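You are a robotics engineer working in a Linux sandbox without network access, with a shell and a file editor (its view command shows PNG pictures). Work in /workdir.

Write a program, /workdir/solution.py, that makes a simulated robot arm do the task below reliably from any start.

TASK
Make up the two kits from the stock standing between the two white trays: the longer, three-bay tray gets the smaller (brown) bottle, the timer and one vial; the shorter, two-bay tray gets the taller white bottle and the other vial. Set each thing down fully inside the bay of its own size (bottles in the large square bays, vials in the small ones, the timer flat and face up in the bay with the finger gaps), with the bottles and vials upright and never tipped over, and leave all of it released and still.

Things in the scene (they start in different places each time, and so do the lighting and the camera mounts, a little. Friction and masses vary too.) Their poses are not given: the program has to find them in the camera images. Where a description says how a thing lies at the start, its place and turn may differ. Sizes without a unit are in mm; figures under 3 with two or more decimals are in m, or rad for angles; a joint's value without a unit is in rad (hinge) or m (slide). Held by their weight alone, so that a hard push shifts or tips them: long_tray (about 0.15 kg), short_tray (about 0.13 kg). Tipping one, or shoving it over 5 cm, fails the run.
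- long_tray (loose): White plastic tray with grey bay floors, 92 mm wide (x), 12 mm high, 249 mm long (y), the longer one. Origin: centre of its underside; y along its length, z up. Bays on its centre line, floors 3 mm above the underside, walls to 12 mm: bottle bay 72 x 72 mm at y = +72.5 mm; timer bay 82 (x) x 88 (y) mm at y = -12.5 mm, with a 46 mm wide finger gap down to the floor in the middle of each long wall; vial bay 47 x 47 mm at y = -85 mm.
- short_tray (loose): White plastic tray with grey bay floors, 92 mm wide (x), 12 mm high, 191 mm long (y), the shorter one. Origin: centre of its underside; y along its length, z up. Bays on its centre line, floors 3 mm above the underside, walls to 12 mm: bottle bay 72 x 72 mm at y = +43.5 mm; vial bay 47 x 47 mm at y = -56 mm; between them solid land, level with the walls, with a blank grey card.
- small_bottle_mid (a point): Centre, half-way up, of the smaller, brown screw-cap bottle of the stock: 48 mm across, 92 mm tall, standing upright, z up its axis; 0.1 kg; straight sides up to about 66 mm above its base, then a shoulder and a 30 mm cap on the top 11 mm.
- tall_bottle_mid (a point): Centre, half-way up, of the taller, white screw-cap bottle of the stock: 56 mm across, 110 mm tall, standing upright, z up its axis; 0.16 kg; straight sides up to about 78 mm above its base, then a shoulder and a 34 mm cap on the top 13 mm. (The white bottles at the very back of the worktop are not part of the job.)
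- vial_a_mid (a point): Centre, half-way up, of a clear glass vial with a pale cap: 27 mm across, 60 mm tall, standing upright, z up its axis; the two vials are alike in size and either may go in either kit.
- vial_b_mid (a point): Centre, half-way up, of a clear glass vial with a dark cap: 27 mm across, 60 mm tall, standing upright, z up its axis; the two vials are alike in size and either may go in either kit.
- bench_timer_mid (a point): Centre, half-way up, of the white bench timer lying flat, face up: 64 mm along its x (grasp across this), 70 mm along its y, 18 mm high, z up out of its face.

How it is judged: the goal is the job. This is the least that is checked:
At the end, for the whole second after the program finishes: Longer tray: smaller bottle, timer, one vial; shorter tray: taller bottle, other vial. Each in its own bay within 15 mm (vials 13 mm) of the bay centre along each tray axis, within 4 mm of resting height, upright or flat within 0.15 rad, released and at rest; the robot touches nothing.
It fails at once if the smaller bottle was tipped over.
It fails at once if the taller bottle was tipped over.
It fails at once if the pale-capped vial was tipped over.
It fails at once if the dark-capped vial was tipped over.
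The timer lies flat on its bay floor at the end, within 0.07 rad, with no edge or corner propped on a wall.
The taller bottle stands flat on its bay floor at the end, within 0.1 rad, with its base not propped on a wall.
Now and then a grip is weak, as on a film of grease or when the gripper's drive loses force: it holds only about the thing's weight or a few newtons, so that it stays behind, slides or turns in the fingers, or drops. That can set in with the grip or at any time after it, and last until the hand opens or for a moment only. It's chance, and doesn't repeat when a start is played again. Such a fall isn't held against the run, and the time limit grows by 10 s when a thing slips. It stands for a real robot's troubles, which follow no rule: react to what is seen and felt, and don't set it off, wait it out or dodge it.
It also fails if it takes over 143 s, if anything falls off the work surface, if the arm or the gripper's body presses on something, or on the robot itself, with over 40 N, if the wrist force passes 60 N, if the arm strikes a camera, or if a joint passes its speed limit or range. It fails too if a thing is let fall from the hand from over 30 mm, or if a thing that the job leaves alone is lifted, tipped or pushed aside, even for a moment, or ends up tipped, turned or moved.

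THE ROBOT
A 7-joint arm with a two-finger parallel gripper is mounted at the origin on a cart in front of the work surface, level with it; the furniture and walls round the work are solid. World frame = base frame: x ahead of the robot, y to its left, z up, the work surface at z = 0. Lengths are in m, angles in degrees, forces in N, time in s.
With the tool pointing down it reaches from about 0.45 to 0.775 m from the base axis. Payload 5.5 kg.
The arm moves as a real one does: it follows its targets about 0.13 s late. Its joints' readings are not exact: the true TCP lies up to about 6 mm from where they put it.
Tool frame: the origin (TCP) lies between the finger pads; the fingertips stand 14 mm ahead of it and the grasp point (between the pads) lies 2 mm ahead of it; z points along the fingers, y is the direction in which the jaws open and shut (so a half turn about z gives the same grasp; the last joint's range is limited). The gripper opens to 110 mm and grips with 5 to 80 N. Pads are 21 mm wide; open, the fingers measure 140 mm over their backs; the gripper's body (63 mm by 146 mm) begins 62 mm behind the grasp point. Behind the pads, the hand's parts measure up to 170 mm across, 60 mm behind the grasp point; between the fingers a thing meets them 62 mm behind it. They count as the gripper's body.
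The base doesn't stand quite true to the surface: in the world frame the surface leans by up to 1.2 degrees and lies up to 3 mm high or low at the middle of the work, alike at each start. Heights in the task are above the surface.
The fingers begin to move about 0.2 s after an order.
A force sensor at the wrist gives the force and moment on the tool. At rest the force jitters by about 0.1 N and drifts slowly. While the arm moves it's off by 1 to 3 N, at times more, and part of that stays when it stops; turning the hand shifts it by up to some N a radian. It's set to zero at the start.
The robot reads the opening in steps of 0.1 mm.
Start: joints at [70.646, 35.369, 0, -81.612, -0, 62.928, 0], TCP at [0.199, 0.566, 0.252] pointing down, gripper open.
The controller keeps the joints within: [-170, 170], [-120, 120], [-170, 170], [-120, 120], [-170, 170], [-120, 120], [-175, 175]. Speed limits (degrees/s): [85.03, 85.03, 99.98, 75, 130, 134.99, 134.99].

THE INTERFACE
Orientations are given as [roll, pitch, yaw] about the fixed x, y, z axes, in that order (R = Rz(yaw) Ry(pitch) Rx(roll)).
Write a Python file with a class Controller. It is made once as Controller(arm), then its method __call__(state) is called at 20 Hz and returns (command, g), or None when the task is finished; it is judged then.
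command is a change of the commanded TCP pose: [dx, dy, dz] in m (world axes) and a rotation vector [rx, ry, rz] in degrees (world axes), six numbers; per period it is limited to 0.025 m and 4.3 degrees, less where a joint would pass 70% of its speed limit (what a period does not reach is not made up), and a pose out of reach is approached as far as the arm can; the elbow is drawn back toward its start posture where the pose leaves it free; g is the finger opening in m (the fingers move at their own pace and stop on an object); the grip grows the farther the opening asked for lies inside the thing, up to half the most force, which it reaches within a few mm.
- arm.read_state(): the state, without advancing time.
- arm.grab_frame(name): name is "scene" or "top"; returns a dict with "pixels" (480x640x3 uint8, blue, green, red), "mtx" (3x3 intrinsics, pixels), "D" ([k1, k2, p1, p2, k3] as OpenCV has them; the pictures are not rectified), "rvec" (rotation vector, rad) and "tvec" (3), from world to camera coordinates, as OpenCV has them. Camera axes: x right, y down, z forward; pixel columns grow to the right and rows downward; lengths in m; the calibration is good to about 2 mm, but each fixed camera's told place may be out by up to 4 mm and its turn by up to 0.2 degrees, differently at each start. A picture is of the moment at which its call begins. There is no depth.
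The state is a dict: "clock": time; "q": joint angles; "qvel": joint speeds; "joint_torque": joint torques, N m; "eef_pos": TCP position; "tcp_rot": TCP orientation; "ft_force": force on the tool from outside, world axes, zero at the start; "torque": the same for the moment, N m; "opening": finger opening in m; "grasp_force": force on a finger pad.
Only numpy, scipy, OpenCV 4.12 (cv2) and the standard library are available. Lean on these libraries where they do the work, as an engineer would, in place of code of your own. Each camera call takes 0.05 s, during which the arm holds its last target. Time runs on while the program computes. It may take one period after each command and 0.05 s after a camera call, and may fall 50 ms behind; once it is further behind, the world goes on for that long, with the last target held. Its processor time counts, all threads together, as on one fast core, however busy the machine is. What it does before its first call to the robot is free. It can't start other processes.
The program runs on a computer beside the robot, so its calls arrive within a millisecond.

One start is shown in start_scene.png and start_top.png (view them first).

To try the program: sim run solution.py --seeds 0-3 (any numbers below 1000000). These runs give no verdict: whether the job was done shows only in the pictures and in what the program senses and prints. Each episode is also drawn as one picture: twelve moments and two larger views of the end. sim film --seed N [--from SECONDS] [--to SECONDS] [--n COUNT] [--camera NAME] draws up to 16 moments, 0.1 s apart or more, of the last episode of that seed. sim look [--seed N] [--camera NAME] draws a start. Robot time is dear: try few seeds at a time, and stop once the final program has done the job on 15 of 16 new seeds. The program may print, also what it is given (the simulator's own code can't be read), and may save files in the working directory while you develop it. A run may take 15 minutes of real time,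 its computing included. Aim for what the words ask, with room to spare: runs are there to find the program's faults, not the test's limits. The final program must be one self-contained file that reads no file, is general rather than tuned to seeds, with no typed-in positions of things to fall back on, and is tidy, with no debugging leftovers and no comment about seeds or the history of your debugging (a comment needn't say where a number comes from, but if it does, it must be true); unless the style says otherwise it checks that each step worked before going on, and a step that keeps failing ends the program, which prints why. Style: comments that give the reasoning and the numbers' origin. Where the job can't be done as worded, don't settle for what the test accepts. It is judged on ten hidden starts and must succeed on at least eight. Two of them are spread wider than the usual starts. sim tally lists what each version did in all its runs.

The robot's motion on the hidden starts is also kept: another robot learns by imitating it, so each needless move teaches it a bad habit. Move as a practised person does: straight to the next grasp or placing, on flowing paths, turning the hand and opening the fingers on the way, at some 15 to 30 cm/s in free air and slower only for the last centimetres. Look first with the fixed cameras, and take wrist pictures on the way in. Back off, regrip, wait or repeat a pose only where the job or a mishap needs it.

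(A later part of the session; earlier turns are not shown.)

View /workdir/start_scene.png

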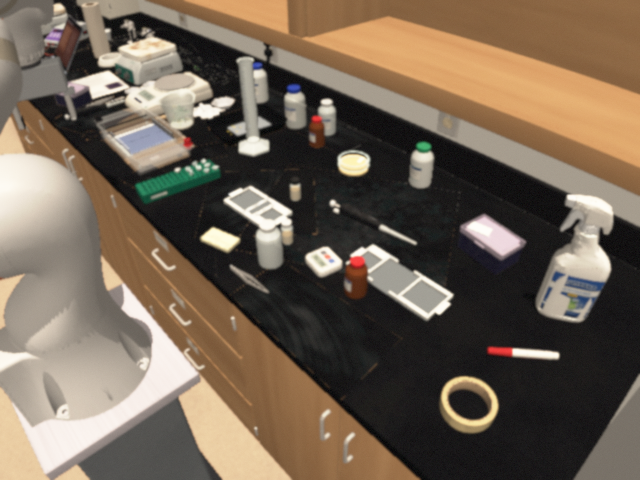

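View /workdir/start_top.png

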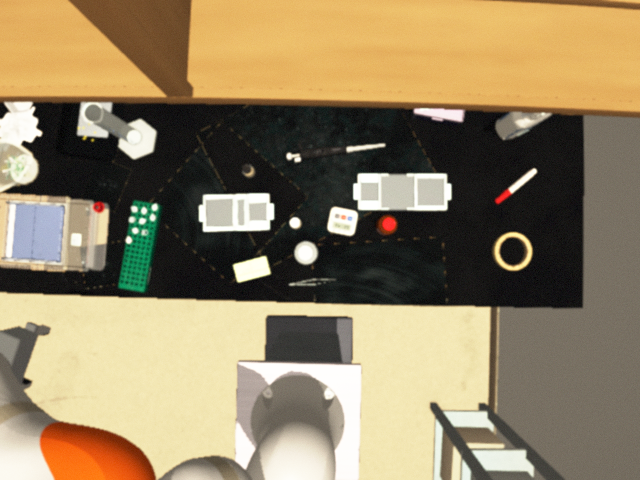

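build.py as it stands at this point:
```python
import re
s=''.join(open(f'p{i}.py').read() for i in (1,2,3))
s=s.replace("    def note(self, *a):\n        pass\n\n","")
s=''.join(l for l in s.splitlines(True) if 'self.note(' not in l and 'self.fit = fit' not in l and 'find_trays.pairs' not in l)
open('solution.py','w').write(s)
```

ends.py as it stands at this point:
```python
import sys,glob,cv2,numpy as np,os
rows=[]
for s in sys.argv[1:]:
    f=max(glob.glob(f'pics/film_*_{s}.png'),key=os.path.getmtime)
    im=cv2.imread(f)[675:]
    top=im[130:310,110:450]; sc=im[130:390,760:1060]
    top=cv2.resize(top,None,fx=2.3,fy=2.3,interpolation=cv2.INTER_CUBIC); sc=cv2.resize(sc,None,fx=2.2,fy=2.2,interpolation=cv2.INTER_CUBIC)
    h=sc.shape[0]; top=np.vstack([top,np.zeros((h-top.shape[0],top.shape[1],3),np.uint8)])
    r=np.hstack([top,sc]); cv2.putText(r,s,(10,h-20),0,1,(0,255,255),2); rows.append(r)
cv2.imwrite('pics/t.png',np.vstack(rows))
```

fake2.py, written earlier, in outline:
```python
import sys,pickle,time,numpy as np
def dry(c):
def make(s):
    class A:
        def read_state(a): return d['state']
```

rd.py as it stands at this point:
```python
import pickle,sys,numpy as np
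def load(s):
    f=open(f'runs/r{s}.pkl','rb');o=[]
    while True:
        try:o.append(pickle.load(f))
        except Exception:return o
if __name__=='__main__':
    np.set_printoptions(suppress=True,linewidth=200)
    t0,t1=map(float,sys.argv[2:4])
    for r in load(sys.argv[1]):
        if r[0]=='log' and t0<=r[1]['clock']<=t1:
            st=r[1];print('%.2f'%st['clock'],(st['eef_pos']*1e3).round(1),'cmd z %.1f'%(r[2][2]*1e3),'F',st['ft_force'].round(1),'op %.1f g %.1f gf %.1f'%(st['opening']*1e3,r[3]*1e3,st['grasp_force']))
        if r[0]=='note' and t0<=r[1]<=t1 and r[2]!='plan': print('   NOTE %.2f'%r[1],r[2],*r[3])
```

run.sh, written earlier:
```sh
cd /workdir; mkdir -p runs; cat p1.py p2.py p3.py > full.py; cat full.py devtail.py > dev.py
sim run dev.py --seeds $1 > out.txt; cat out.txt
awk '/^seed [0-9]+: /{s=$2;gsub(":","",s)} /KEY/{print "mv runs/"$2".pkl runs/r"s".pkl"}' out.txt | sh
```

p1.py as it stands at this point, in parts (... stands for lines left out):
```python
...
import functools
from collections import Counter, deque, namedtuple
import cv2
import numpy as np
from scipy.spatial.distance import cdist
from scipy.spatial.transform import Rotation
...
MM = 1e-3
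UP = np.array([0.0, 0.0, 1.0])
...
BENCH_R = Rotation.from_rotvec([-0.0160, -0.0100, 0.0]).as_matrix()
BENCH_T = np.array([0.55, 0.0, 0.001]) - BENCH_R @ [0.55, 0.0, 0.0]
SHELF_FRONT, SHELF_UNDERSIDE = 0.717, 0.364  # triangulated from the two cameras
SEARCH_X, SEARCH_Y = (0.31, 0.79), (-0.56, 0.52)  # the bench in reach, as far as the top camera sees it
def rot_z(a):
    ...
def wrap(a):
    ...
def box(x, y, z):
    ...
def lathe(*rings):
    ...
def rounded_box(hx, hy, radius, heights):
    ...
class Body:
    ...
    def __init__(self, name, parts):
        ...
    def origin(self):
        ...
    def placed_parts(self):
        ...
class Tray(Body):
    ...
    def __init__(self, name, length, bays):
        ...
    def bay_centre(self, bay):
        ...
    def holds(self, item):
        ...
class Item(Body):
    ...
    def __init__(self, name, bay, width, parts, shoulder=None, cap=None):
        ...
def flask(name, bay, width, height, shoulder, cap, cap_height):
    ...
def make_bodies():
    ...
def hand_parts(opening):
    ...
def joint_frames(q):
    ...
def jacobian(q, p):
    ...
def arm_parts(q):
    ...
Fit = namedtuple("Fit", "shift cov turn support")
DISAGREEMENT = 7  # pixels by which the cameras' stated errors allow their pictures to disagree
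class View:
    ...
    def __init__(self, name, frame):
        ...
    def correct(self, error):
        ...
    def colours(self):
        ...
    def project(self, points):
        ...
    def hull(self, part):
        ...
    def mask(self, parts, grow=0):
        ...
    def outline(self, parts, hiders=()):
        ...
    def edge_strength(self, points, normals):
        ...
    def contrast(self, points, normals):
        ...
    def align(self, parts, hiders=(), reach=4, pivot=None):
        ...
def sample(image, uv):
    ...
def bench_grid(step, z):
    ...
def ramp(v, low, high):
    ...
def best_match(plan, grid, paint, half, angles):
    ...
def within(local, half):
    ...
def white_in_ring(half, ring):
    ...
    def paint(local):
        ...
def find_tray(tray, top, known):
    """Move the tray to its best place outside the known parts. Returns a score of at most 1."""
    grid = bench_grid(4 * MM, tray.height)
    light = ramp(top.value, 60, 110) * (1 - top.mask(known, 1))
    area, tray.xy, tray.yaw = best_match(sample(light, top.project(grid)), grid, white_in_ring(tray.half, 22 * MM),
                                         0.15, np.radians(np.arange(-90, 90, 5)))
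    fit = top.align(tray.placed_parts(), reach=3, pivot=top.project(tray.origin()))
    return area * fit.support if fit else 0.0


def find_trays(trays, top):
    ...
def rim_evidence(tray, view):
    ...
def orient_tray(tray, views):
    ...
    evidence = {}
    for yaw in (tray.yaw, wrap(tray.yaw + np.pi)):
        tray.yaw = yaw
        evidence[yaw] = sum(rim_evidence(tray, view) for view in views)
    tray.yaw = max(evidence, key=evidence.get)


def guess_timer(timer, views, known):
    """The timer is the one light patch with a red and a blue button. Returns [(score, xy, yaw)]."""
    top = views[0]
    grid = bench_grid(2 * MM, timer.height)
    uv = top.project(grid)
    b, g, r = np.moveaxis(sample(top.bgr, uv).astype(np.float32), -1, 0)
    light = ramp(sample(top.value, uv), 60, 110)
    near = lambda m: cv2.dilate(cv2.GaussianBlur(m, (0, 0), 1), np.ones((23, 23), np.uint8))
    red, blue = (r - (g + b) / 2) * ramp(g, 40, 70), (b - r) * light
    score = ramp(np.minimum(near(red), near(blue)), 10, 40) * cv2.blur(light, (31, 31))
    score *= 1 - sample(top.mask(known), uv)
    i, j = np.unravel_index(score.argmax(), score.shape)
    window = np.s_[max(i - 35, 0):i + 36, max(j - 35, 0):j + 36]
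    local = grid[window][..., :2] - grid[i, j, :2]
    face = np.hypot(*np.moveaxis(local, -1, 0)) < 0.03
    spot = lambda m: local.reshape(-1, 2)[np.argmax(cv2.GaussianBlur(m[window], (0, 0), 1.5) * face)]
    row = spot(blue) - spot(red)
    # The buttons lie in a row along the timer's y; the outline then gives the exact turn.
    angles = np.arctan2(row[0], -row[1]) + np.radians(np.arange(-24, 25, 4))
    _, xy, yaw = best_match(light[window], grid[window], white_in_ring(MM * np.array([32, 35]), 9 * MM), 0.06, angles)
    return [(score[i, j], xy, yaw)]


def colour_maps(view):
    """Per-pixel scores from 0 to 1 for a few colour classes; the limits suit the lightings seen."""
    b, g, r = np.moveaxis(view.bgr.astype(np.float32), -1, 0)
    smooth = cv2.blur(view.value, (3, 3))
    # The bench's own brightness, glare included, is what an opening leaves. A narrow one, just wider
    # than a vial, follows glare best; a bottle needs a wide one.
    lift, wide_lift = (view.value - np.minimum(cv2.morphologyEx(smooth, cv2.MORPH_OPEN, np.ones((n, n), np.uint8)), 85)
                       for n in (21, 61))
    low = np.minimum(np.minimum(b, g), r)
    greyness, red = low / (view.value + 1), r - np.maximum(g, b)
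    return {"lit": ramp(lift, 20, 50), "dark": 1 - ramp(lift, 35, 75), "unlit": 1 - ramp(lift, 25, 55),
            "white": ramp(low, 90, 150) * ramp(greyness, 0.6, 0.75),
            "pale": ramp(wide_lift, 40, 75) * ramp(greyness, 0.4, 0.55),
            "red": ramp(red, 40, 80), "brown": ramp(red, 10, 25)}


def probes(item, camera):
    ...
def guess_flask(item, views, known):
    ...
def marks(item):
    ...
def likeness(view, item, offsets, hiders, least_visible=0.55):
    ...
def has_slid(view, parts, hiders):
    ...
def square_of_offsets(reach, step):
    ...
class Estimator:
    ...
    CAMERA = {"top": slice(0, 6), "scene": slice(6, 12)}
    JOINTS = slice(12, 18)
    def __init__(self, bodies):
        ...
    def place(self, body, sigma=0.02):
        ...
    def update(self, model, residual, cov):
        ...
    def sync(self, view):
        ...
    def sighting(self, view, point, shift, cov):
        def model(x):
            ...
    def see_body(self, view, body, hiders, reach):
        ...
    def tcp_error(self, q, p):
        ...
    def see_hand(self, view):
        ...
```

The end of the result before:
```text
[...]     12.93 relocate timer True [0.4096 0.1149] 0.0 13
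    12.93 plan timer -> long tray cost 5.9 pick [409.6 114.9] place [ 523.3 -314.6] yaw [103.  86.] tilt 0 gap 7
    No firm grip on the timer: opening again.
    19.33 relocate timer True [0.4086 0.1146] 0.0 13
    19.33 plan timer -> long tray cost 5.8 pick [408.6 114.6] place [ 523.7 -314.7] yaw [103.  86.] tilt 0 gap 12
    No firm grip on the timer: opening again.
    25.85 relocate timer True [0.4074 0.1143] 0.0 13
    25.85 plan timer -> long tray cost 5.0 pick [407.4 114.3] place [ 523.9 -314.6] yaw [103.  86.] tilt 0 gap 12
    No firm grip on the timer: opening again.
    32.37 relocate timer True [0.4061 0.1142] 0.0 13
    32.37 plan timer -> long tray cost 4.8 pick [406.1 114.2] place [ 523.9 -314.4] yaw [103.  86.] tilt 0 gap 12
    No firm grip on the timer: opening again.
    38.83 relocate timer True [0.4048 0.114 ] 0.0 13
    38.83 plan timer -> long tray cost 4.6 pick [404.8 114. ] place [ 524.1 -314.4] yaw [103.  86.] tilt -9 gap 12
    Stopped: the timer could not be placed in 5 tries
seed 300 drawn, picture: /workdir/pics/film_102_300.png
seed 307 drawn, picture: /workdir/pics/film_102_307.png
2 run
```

```bash
cd /workdir && python3 build.py && sed -n '/def bring/,/def landing_spot/p' solution.py && md5sum solution.py && sim run solution.py --seeds 400-405 | grep -v drawn; python3 ends.py 400 401 402; cp pics/t.png pics/ta.png; python3 ends.py 403 404 405
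```

View /workdir/pics/ta.png

View /workdir/pics/t.png

```text
    def bring(self, held, base_now, yaw, lowest, watch):
        """Take the held item until its base stands at base_now(). Returns how that ended: "seated",
        "unfelt" (down, but no floor felt), "early" (met something too high), "slipping" or "gone"."""
        item = held.plan.item
        goal_now = lambda: base_now() + held.tcp_offset(self.estimator, yaw) + (HOVER + held.sag) * UP
        route = Route(self.pose, np.r_[goal_now(), yaw, self.pose[4]], (held.plan.width,) * 2, self.obstacles(item),
                      held.load, lowest, speed=0.22)  # slow enough for a dropped flask to mostly land upright

        def look():
            view = self.picture("scene")
            self.estimator.see_hand(view)
            others = [p for other in self.items if other is not item for p in other.placed_parts()]
            held.slid |= has_slid(view, held.parts(self.estimator, view), self.hand_in(view)[1:3] + others)

        # One picture as the lift ends, one in time to correct the aim.
        pictures = [route.up_time, max(route.descent_start - 0.2, route.up_time + 0.2)] if watch else []
        rest, eased = self.force[2], False
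        down = route.goal[2] - HOVER - held.sag  # the TCP's height at touch-down, if nothing has slid
        for t, pose in self.follow(route, goal_now, pictures, look):
            pad = self.state["grasp_force"]
            height = self.p[2] + self.bias[2] - down
            if pad < 0.3:
                yield self.halt(share=0.4)
                return "gone"
            if not eased:
                held.feel(self.state["opening"], pad)
            if watch and not eased and (pad < SAFE_PAD_FORCE[item.name] or held.slid):
                # The arm coasts on by about 0.4 of its lag. Early on, only the lift is left to coast,
                # so that the thing can go back where it stood.
                yield self.halt(share=0.4 if t > route.lead + 0.2 else 0.4 * UP)
                return "slipping"
            # Arm and bench are stiff, tens of N per mm. A grip eased to about 10 N lets the thing slide
            # instead, which limits a set-down to some 30 N. Ordered now, it takes hold on the way down,
            # and higher up for a thing that may have slid.
            if not eased and t + 0.25 > route.descent_start and (
                    route.poses(t + 0.2)[0, 2] < route.goal[2] + (0.021 if watch else 0.035)):
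                self.g, eased = held.firm + 0.15 * MM, True
            if t < route.descent_start:
                rest += 0.2 * (self.force[2] - rest)
            elif self.force[2] - rest > (3.5 if height < 6 * MM else 6.0):
                yield self.halt(rise=0.4 * MM)
                return "seated" if height < 4.5 * MM else "early"
            # A weak grip cannot press hard enough for the floor to be felt; nor may the creep go on
            # until the fingertips, 5 mm above the timer's underside, meet it.
            if t > route.descent_start and height < (-0.5 * MM if pad < 5 else -2.5 * MM):
                yield self.halt()
                return "unfelt"
            yield self.command(pose - [0, 0, CREEP * max(t - route.duration + 0.15, 0), 0, 0])

    def landing_spot(self, held, xy):
d424234d0c788093199c18410d9a624c  solution.py
seed 400: ran (25.81 s, 0.86 s of it while the program computed)
  peaks (forces smoothed over 0.04 s; joint_speed as a share of its limit): {'wrist_N': 21.49, 'joint_speed': 0.66}
  printed:
    Both kits are made up.
seed 401: ran (1.6 s, 0.2 s of it while the program computed)
  peaks (forces smoothed over 0.04 s; joint_speed as a share of its limit): {'wrist_N': 0.03, 'joint_speed': 0.0}
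  printed:
    Stopped: cannot find both trays
seed 402: ran (32.22 s, 0.87 s of it while the program computed)
  peaks (forces smoothed over 0.04 s; joint_speed as a share of its limit): {'wrist_N': 23.58, 'joint_speed': 0.61}
  printed:
    The pale vial is slipping: putting it down.
    Both kits are made up.
seed 403: ran (31.12 s, 0.92 s of it while the program computed)
  peaks (forces smoothed over 0.04 s; joint_speed as a share of its limit): {'wrist_N': 33.16, 'joint_speed': 0.6}
  printed:
    Both kits are made up.
seed 404: ran (30.05 s, 0.85 s of it while the program computed)
  peaks (forces smoothed over 0.04 s; joint_speed as a share of its limit): {'wrist_N': 27.48, 'joint_speed': 0.62}
  printed:
    Both kits are made up.
seed 405: ran (31.48 s, 0.88 s of it while the program computed)
  peaks (forces smoothed over 0.04 s; joint_speed as a share of its limit): {'wrist_N': 27.64, 'joint_speed': 0.59}
  printed:
    The white bottle is slipping: putting it down.
    Both kits are made up.
6 run
Traceback (most recent call last):
  File "/workdir/ends.py", line 4, in <module>
    f=max(glob.glob(f'pics/film_*_{s}.png'),key=os.path.getmtime)
ValueError: max() iterable argument is empty
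```

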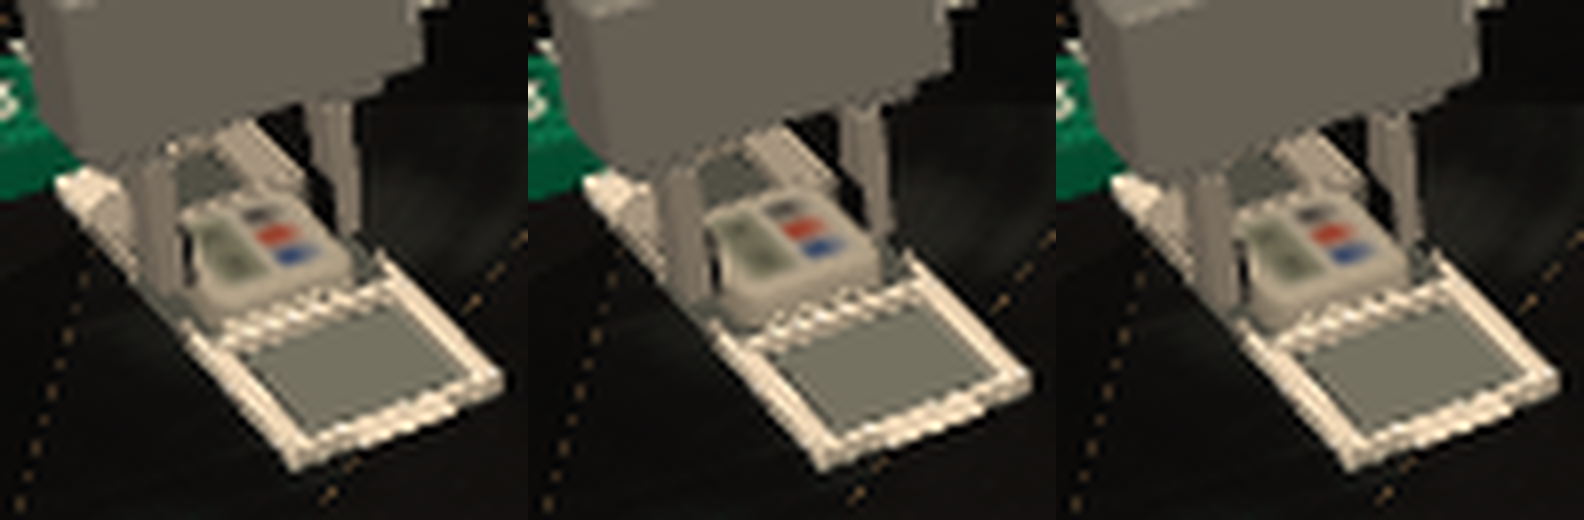

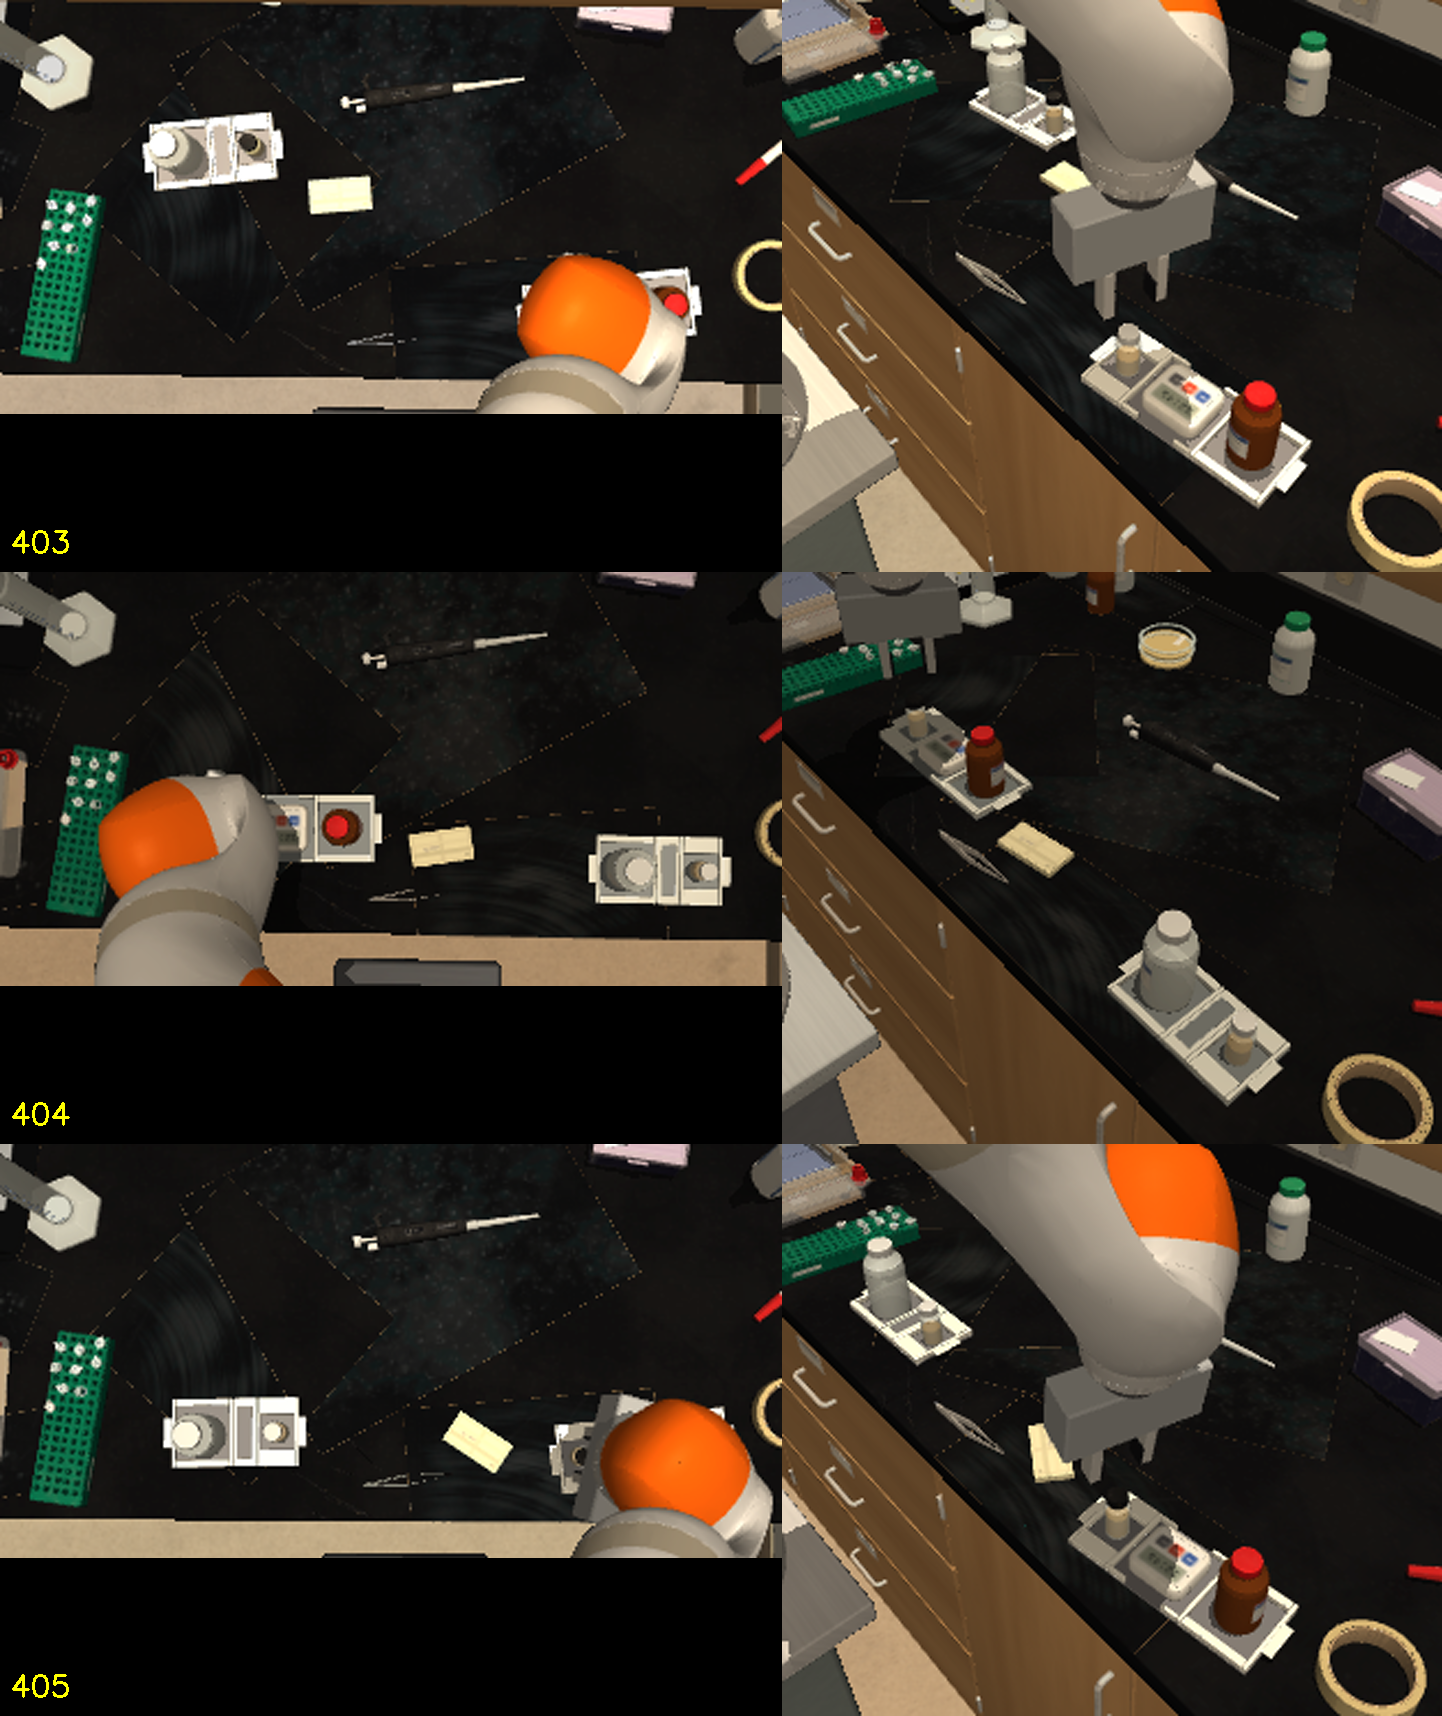

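```bash
cd /workdir && cat grab.py; bash run.sh 401; cat > t22.py <<'EOF'
from fake2 import *
import fake2
from rd import load
F=[r for r in load(401) if r[0]=='frame']
pickle.dump({'state':F[0][2],'top':[F[0][3]],'scene':[F[1][3]]},open('data/s401.pkl','wb'))
c=make(401);top=c.picture('top');print(find_trays(c.trays,top));print(getattr(find_trays,'pairs',None))
im=cv2.resize(top.bgr[80:330,100:560],None,fx=2.5,fy=2.5,interpolation=cv2.INTER_CUBIC)
for b in c.trays:
    for q in top.outline(b.placed_parts())[0]: cv2.circle(im,tuple(((q-[100,80])*2.5+1).astype(int)),0,(0,255,0))
cv2.imwrite('pics/t.png',np.vstack([im,cv2.resize(F[1][3]['pixels'][140:390,100:560],None,fx=2.5,fy=2.5)]))
EOF
python3 t22.py
```

View /workdir/pics/t.png

```text
import numpy as np, pickle, zlib
class Controller:
    def __init__(s, arm):
        d={'state':arm.read_state()}
        for n in ('scene','top'): d[n]=[arm.grab_frame(n)]
        k='%08x'%zlib.crc32(np.array(d['top'][0]['tvec']).tobytes())
        pickle.dump(d,open('/workdir/data/%s.pkl'%k,'wb')); print('KEY',k)
    def __call__(s,st): return None
seed 401: ran (1.69 s, 0.19 s of it while the program computed)
  peaks (forces smoothed over 0.04 s; joint_speed as a share of its limit): {'wrist_N': 0.03, 'joint_speed': 0.0}
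  printed:
    KEY 20766767
    Stopped: cannot find both trays
1 run
0.2778614201908687
[(np.float64(0.6724992600509483), np.float64(0.2778614201908687)), (np.float64(0.18054583049244324), np.float64(0.5144071671956423))]
```

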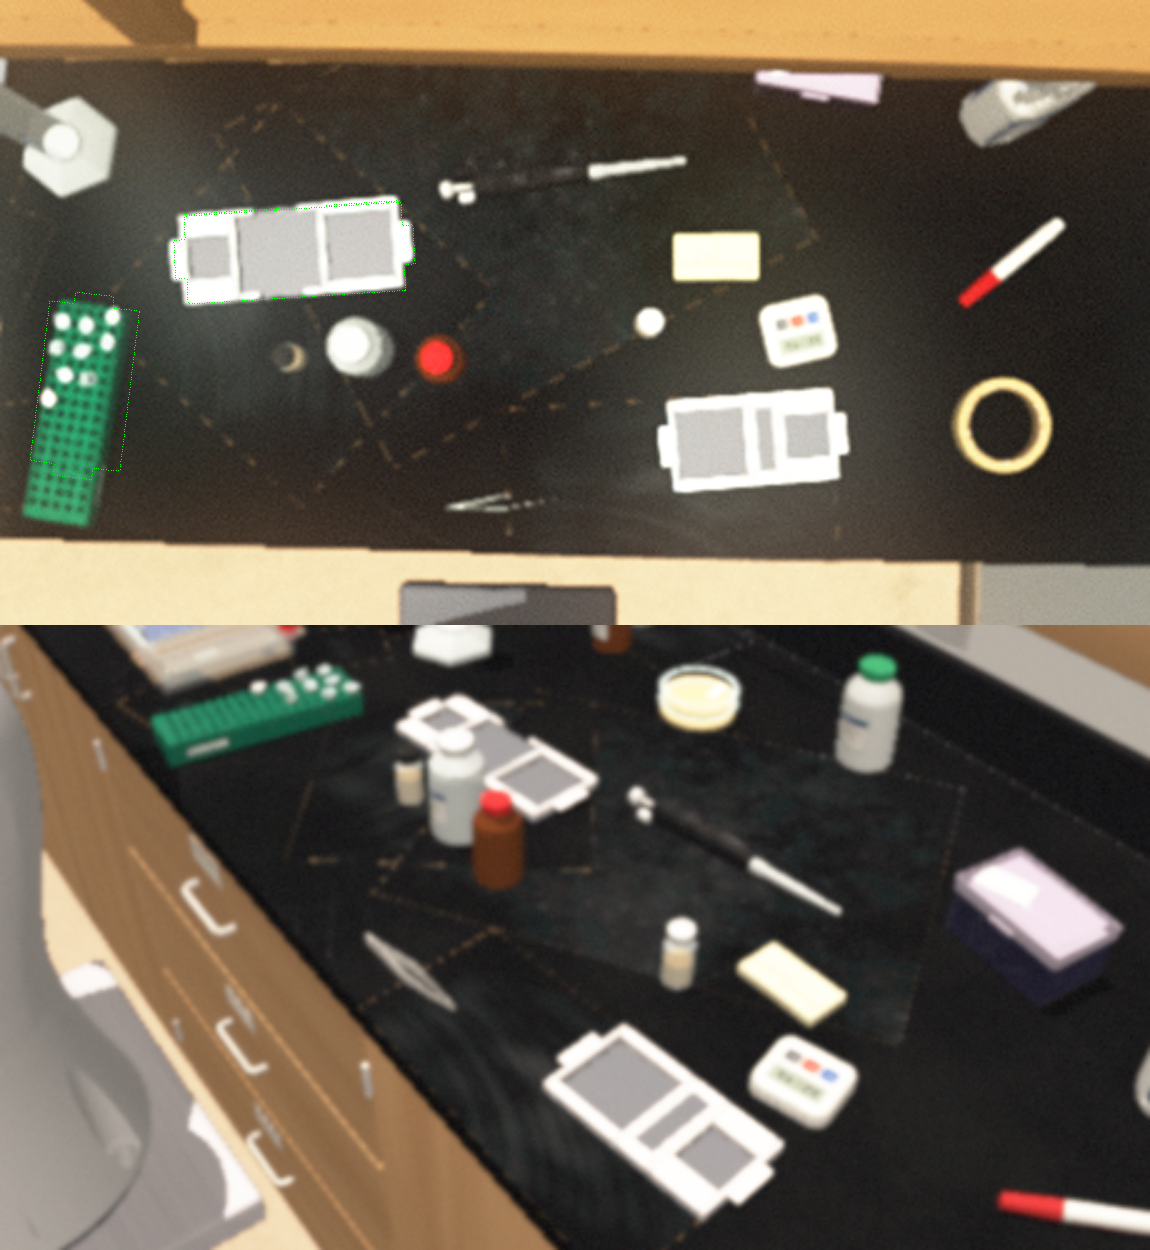

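```bash
cd /workdir && cat > t23.py <<'EOF'
from fake2 import *
import glob,re
R=[];ims={}
for f in sorted(glob.glob('data/s[0-9]*.pkl')):
    s=int(re.findall(r'\d+',f)[0]);c=make(s);r=[s]
    for n in('top','scene'):
        v=c.picture(n);g=bench_grid(.01,0)[4:-6,14:-20]
        bg=cv2.morphologyEx(cv2.blur(v.value,(3,3)),cv2.MORPH_OPEN,np.ones((61,61),np.uint8));a=sample(bg,v.project(g));b=sample(v.value,v.project(g))
        r+=[np.percentile(b,5),np.median(b),np.percentile(a,90),np.percentile(b,97)];ims[s,n]=v.bgr
    R.append(r)
R=np.array(R).round().astype(int);np.set_printoptions(linewidth=200)
print(R[np.argsort(-R[:,2])][:8]);print(R[np.argsort(-R[:,6])][:6]);print(R.min(0),np.median(R,0))
a=R[np.argsort(-R[:,2])][:3,0];b=R[np.argsort(-R[:,6])][:3,0]
cv2.imwrite('pics/t.png',np.vstack([np.hstack([ims[s,'top'] for s in a]),np.hstack([ims[s,'scene'] for s in b])]))
EOF
python3 t23.py
```

View /workdir/pics/t.png

```text
[[138  37  61  62 255  26  36  26 253]
 [401  43  59  74 255  27  39  29 254]
 [122  37  57  60 255  26  38  28 254]
 [100  38  51  51 254  24  35  27 252]
 [125  32  47  48 254  33  47  45 248]
 [ 10  23  47  48 255  33  54  54 249]
 [121  30  47  55 255  24  38  30 253]
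 [116  33  46  52 254  19  29  22 243]]
[[135  28  41  46 255  48  60  60 254]
 [  0  21  30  26 255  38  59  56 253]
 [130  18  28  22 255  38  57  57 251]
 [ 10  23  47  48 255  33  54  54 249]
 [126  19  28  23 255  38  52  55 253]
 [112  19  28  22 255  30  52  43 254]]
[  0  14  23  18 250  19  29  21 243] [115.  19.  29.  24. 255.  25.  37.  27. 250.]
```

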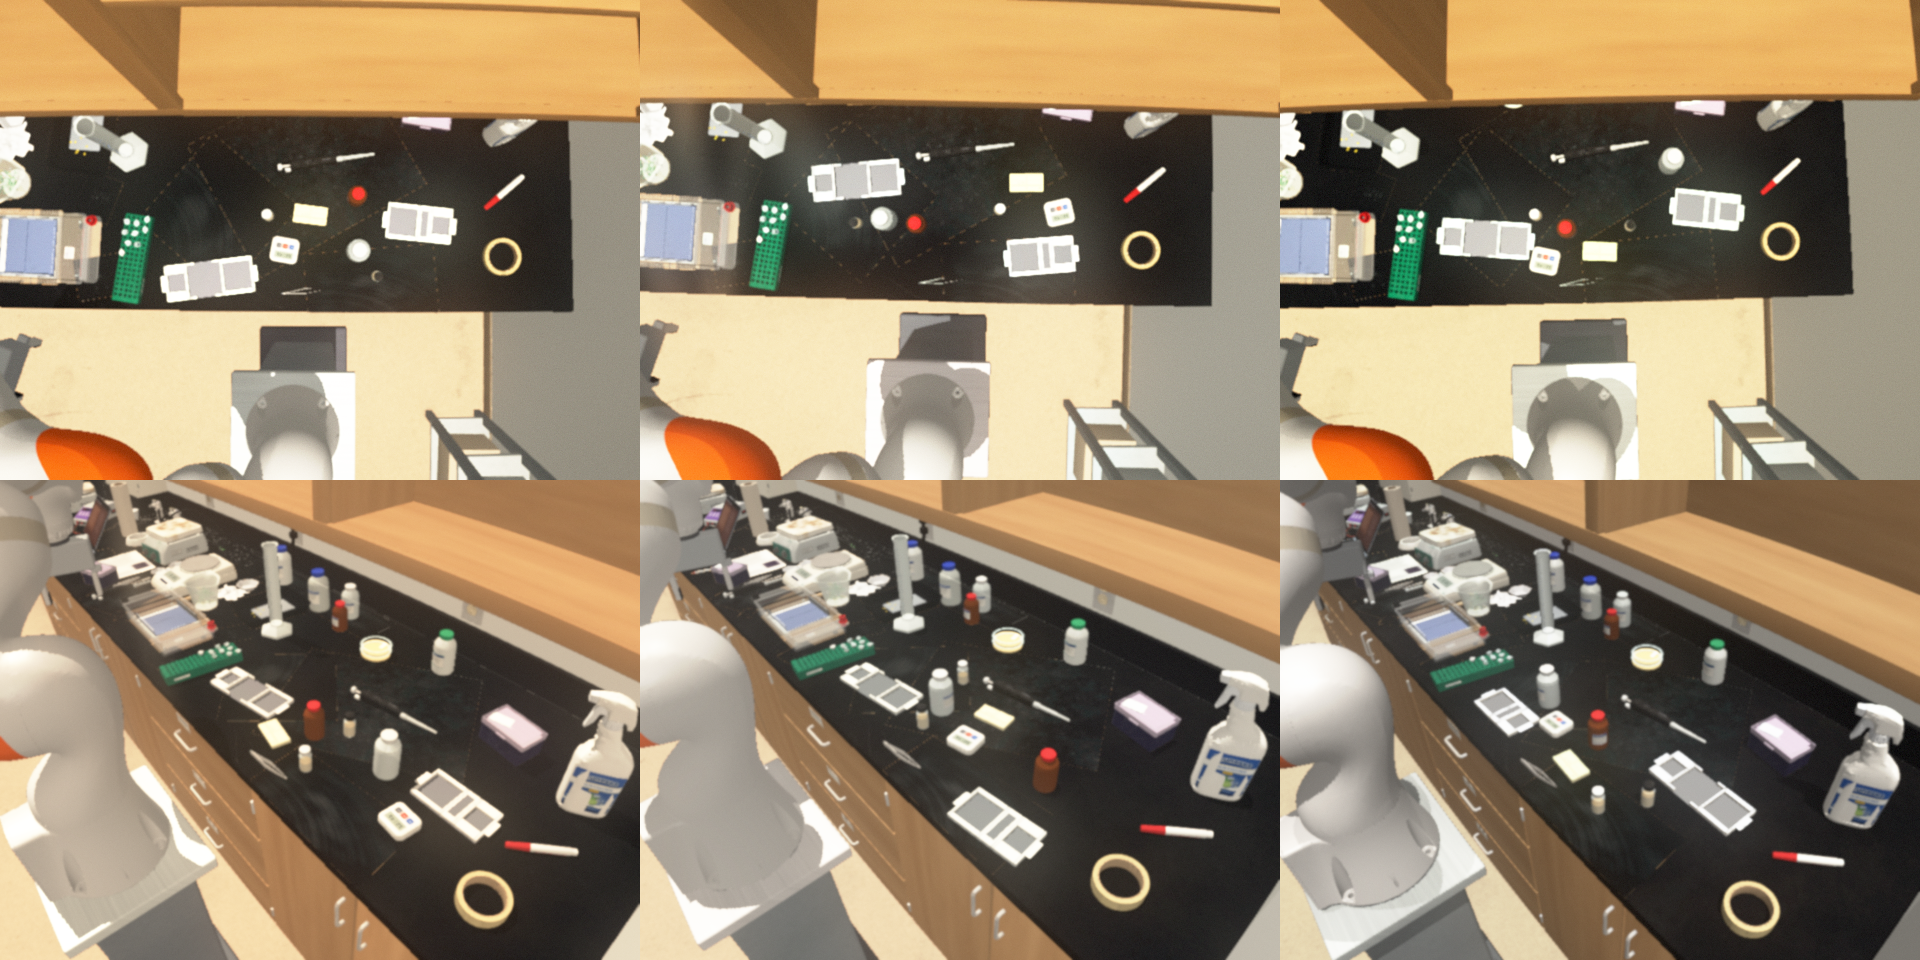

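```bash
cd /workdir && cat > t24.py <<'EOF'
import sys,pickle,glob,re,numpy as np,os
from multiprocessing import Pool
from fake2 import *
def aug(px,rng,k):
    im=px.astype(np.float32)/255
    lin=im**2.2*rng.uniform(1-.45*k,1+.5*k)*rng.uniform(1-.12*k,1+.12*k,3)
    lin+=cv2.GaussianBlur(np.clip(lin-.6,0,None),(0,0),rng.uniform(10,30))*rng.uniform(0,.5*k)
    y,x=np.mgrid[:480,:640]
    for _ in range(2): lin+=(rng.uniform(0,.08*k)*np.exp(-((x-rng.uniform(150,500))**2+(y-rng.uniform(130,330))**2)/2/rng.uniform(25,120)**2))[...,None]
    return np.clip(np.clip(lin,0,1)**(1/2.2)*255+rng.normal(0,1.5,im.shape),0,255).astype(np.uint8)
def run(d):
    class A:
        def read_state(a): return d['state']
        def grab_frame(a,n): return d[n][0]
    c=Controller(A());c.survey();return c
def job(s):
    d=pickle.load(open(f'data/s{s}.pkl','rb'));out=[]
    try: ref=run(d)
    except Failure as e: return [(s,'ref',str(e))],None
    for k in range(int(os.environ.get('N',3))):
        rng=np.random.default_rng(s*10+k);e={'state':d['state']}
        for n in('top','scene'): e[n]=[{**d[n][0],'pixels':aug(d[n][0]['pixels'],rng,1.0)}]
        try: c=run(e)
        except Failure as f: out.append((s,k,str(f)));cv2.imwrite(f'/tmp/a{s}_{k}.png',np.hstack([e[n][0]['pixels'] for n in('top','scene')]));continue
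        for a,b in zip(ref.trays+ref.items,c.trays+c.items):
            er=np.linalg.norm(a.xy-b.xy)*1e3;dy=abs(np.degrees(wrap(a.yaw-b.yaw)))
            if er>3 or dy>3: out.append((s,k,a.name,round(er,1),round(dy)));cv2.imwrite(f'/tmp/a{s}_{k}.png',np.hstack([e[n][0]['pixels'] for n in('top','scene')]))
        if len(c.clutter)>1.5*len(ref.clutter): out.append((s,k,'clutter',len(ref.clutter),len(c.clutter)))
    return out,[[*b.xy,b.yaw] for b in ref.trays+ref.items]
if __name__=='__main__':
    S=[int(re.findall(r'\d+',f)[0]) for f in sorted(glob.glob('data/s[0-9]*.pkl'))]
    R=Pool(os.cpu_count()).map(job,S);n=set()
    for o,_ in R:
        for x in o: print(*x);n.add(x[:2])
    print(len(n),'bad of',len(S)*int(os.environ.get('N',3)))
    new={s:r[1] for s,r in zip(S,R) if r[1]}
    if os.path.exists('ref.pkl'):
        old=pickle.load(open('ref.pkl','rb'))
        for s in new:
            if s in old and np.abs(np.array(new[s])-old[s])[:,:2].max()>.0015: print('CHANGED',s,(np.array(new[s])-old[s]).round(4))
    else: pickle.dump(new,open('ref.pkl','wb'))
EOF
nproc; time OMP_NUM_THREADS=1 OPENBLAS_NUM_THREADS=1 python3 t24.py
```

```text
4
0 0 cannot find both trays
0 1 cannot find both trays
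1 0 cannot find both trays
10 0 cannot find both trays
10 1 cannot find both trays
100 0 cannot find both trays
100 2 cannot find both trays
101 2 cannot find both trays
102 0 cannot find both trays
102 1 cannot find both trays
103 1 cannot find both trays
104 0 cannot find both trays
104 1 cannot find both trays
105 0 cannot find both trays
105 1 cannot find both trays
106 0 cannot find both trays
106 1 cannot find both trays
106 2 cannot find both trays
107 2 cannot find both trays
108 0 cannot find both trays
108 2 cannot find both trays
109 0 cannot find both trays
109 1 cannot find the brown bottle
109 2 cannot find both trays
11 0 cannot find both trays
110 1 cannot find both trays
110 2 cannot find both trays
111 1 cannot find the timer
111 2 cannot find both trays
112 2 cannot find both trays
113 1 cannot find both trays
115 0 cannot find both trays
115 1 cannot find both trays
116 0 cannot find both trays
116 1 cannot find both trays
117 1 cannot find both trays
117 2 cannot find both trays
118 0 cannot find both trays
118 2 cannot find both trays
119 0 cannot find both trays
119 1 cannot find both trays
119 2 cannot find both trays
122 0 cannot find both trays
122 1 cannot find both trays
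122 2 cannot find both trays
123 1 cannot find both trays
123 2 cannot find both trays
124 1 cannot find both trays
125 0 cannot find both trays
125 1 cannot find both trays
126 0 cannot find both trays
126 2 cannot find both trays
127 0 cannot find both trays
127 1 cannot find both trays
128 0 cannot find both trays
128 1 cannot find both trays
128 2 cannot find both trays
129 0 cannot find both trays
129 1 dark vial 273.7 0
129 2 cannot find both trays
130 0 cannot find both trays
130 2 cannot find both trays
132 0 cannot find both trays
133 0 cannot find both trays
133 1 cannot find both trays
133 2 cannot find both trays
134 2 cannot find both trays
135 0 timer 757.1 92
135 1 cannot find both trays
135 2 cannot find both trays
137 0 cannot find both trays
137 1 cannot find both trays
137 2 cannot find both trays
138 0 cannot find both trays
138 1 cannot find both trays
138 2 cannot find both trays
139 0 cannot find both trays
2 1 cannot find both trays
205 0 cannot find both trays
401 ref cannot find both trays
5 0 cannot find both trays
5 1 cannot find both trays
5 2 cannot find both trays
6 1 cannot find both trays
6 2 cannot find both trays
7 2 cannot find both trays
8 0 cannot find both trays
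8 1 cannot find both trays
8 2 cannot find both trays
89 bad of 159

real	0m41.558s
user	2m20.945s
sys	0m4.706s
```

```bash
cd /workdir && cp p1.py p1.bak && cat > ed.py <<'EOF'
def sub(f,a,b):
    s=open(f).read(); assert s.count(a)==1,(f,a,s.count(a)); open(f,'w').write(s.replace(a,b))
f='p1.py'
sub(f,"light = ramp(top.value, 60, 110) * (1","light = top.colours[\"light\"] * (1")
sub(f,"light = ramp(sample(top.value, uv), 60, 110)","light = sample(top.colours[\"light\"], uv)")
sub(f,"""    # The bench's own brightness, glare included, is what an opening leaves. A narrow one, just wider
    # than a vial, follows glare best; a bottle needs a wide one.
    lift, wide_lift = (view.value - np.minimum(cv2.morphologyEx(smooth, cv2.MORPH_OPEN, np.ones((n, n), np.uint8)), 85)
                       for n in (21, 61))
""","""    # The bench's own brightness, glare included, is what an opening leaves. A narrow one, just wider
    # than a vial, follows glare best; bottles and trays need a wide one.
    narrow, wide = (cv2.morphologyEx(smooth, cv2.MORPH_OPEN, np.ones((n, n), np.uint8)) for n in (21, 61))
    wide = np.minimum(wide, 130)
    lift, wide_lift = view.value - np.minimum(narrow, wide + 50), view.value - wide
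""")
sub(f,"""            "pale": ramp(wide_lift""","""            "light": ramp(low - wide, 35, 85),
            "pale": ramp(wide_lift""")
EOF
python3 ed.py; export OMP_NUM_THREADS=1 OPENBLAS_NUM_THREADS=1; python3 t24.py
```

```text
107 2 cannot find the brown bottle
109 1 cannot find the brown bottle
118 2 cannot find the brown bottle
129 1 dark vial 273.7 0
133 2 cannot find the timer
137 2 cannot find the brown bottle
5 0 cannot find the brown bottle
8 2 cannot find the timer
8 bad of 159
```

```bash
cd /workdir && python3 -c "
import cv2,numpy as np
c=lambda n:(lambda i:np.hstack([i[100:330,130:530],i[140:370,790:1190]]))(cv2.imread(f'/tmp/a{n}.png'))
N='107_2 109_1 118_2 129_1 133_2 137_2 5_0 8_2'.split()
cv2.imwrite('pics/t.png',np.vstack([np.hstack([c(a),c(b)]) for a,b in zip(N[::2],N[1::2])]))"
```

View /workdir/pics/t.png

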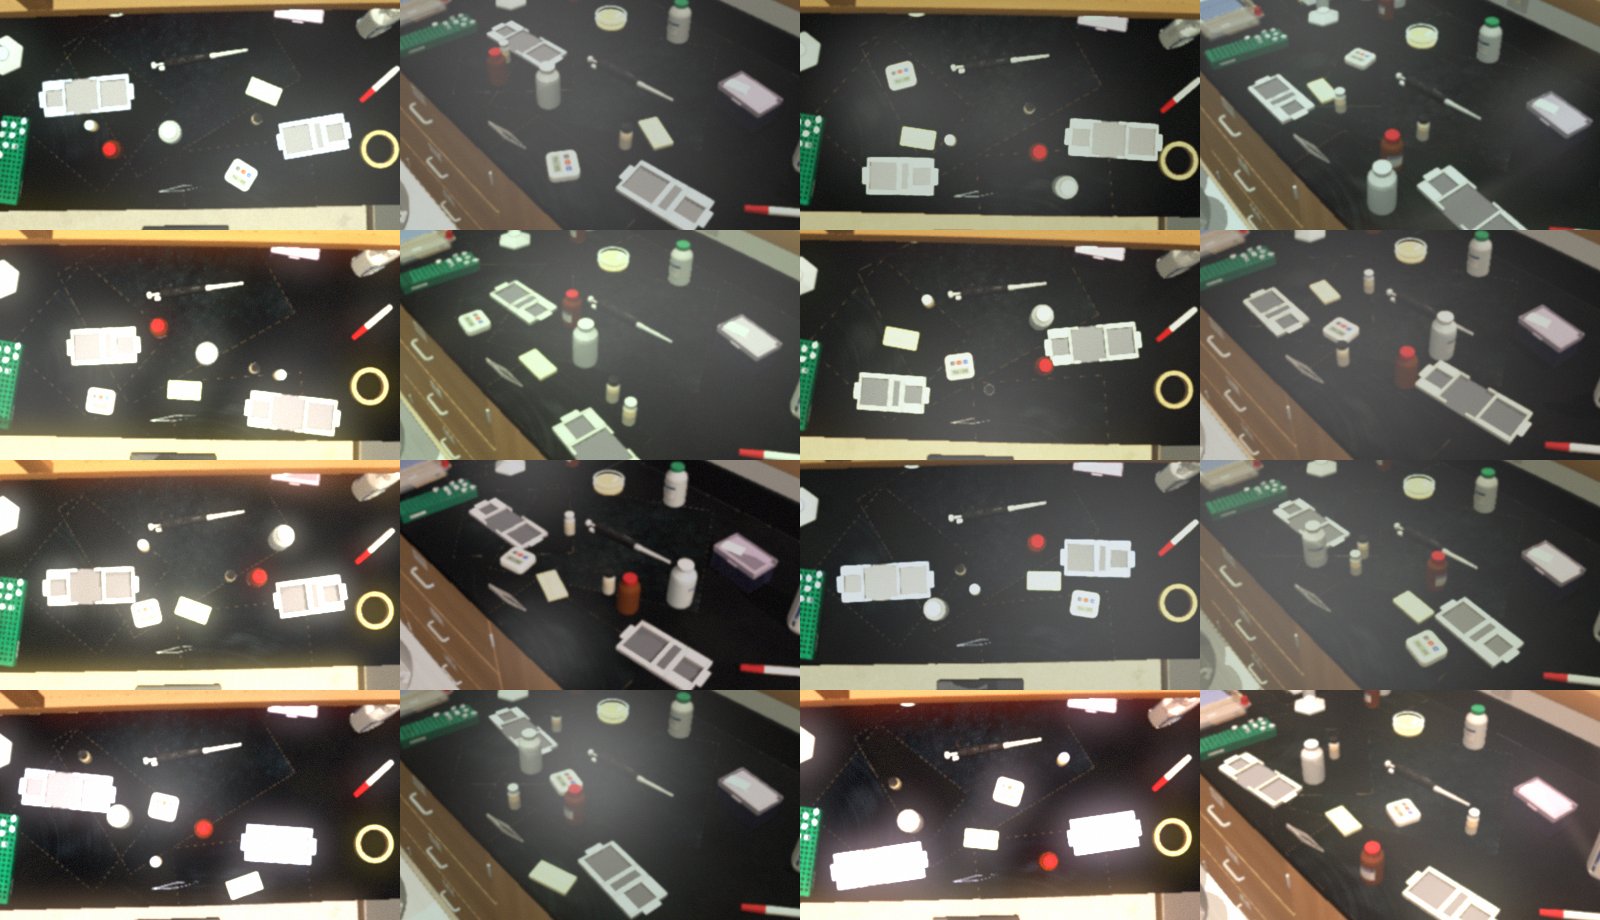

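```bash
cd /workdir && cat > ed.py <<'EOF'
def sub(f,a,b):
    s=open(f).read(); assert s.count(a)==1,(f,a,s.count(a)); open(f,'w').write(s.replace(a,b))
f='p1.py'
s=open(f).read()
a=s.index('def guess_timer'); b=s.index('def colour_maps')
s=s[:a]+'''def guess_timer(timer, views, known):
    """The timer is the one light patch with a red and a blue button. Glare can wash these out in one
    picture, so each view makes a guess: (score, xy, yaw)."""
    top = views[0]
    grid = bench_grid(2 * MM, timer.height)
    light, taken = (sample(image, top.project(grid)) for image in (top.colours["light"], top.mask(known)))
    near = lambda m: cv2.dilate(cv2.GaussianBlur(m, (0, 0), 1), np.ones((23, 23), np.uint8))
    guesses = []
    for view in views:
        b, g, r = np.moveaxis(sample(view.bgr, view.project(grid)).astype(np.float32), -1, 0)
        red, blue = (r - (g + b) / 2) * ramp(g, 40, 70), (b - r) * light
        score = ramp(np.minimum(near(red), near(blue)), 10, 40) * cv2.blur(light, (31, 31)) * (1 - taken)
        i, j = np.unravel_index(score.argmax(), score.shape)
        window = np.s_[max(i - 35, 0):i + 36, max(j - 35, 0):j + 36]
        local = grid[window][..., :2] - grid[i, j, :2]
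        face = np.hypot(*np.moveaxis(local, -1, 0)) < 0.03
        spot = lambda m: local.reshape(-1, 2)[np.argmax(cv2.GaussianBlur(m[window], (0, 0), 1.5) * face)]
        row = spot(blue) - spot(red)
        # The buttons lie in a row along the timer's y; the outline from above then gives the exact turn.
        angles = np.arctan2(row[0], -row[1]) + np.radians(np.arange(-24, 25, 4))
        pattern = white_in_ring(MM * np.array([32, 35]), 9 * MM)
        guesses.append((score[i, j], *best_match(light[window], grid[window], pattern, 0.06, angles)[1:]))
    return guesses


'''+s[b:]
open(f,'w').write(s)
sub(f,'''"red": ramp(red, 40, 80), "brown": ramp(red, 10, 25)}''','''"red": ramp(red, 35, 70),
            "brown": 0.3 + 0.7 * ramp(red, 8, 22)}  # haze can grey it out, so it has no veto''')
sub(f,"the limits suit the lightings seen","the limits suit the lightings seen, with margin")
EOF
python3 ed.py; export OMP_NUM_THREADS=1 OPENBLAS_NUM_THREADS=1; N=5 python3 t24.py; python3 fake2.py 0 1 2 3 5 6 7 8 9 10 11 $(seq 100 139) 205 401 > o.txt; grep -c FAIL o.txt; awk 'NF>5&&$2~/\//{for(i=2;i<=6;i++){split($i,a,"/");if(!(i in lo)||a[1]<lo[i])lo[i]=a[1];if(a[2]>hi[i]&&i!=4)hi[i]=a[2]}}END{for(i=2;i<=6;i++)print lo[i],hi[i]}' o.txt; grep "^401" o.txt
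```

```text
129 1 dark vial 273.7 0
137 2 cannot find the timer
5 0 cannot find the timer
3 bad of 265
0
0.42 0.14
0.54 0.37
0.84 
0.42 0.21
0.43 0.21
401 0.56/0.07 0.56/0.37 0.93/0.93 0.95/0.14 0.51/0.14 timer c6.7 h30 room39 w70 drop0 tilt0 dyaw-61
```

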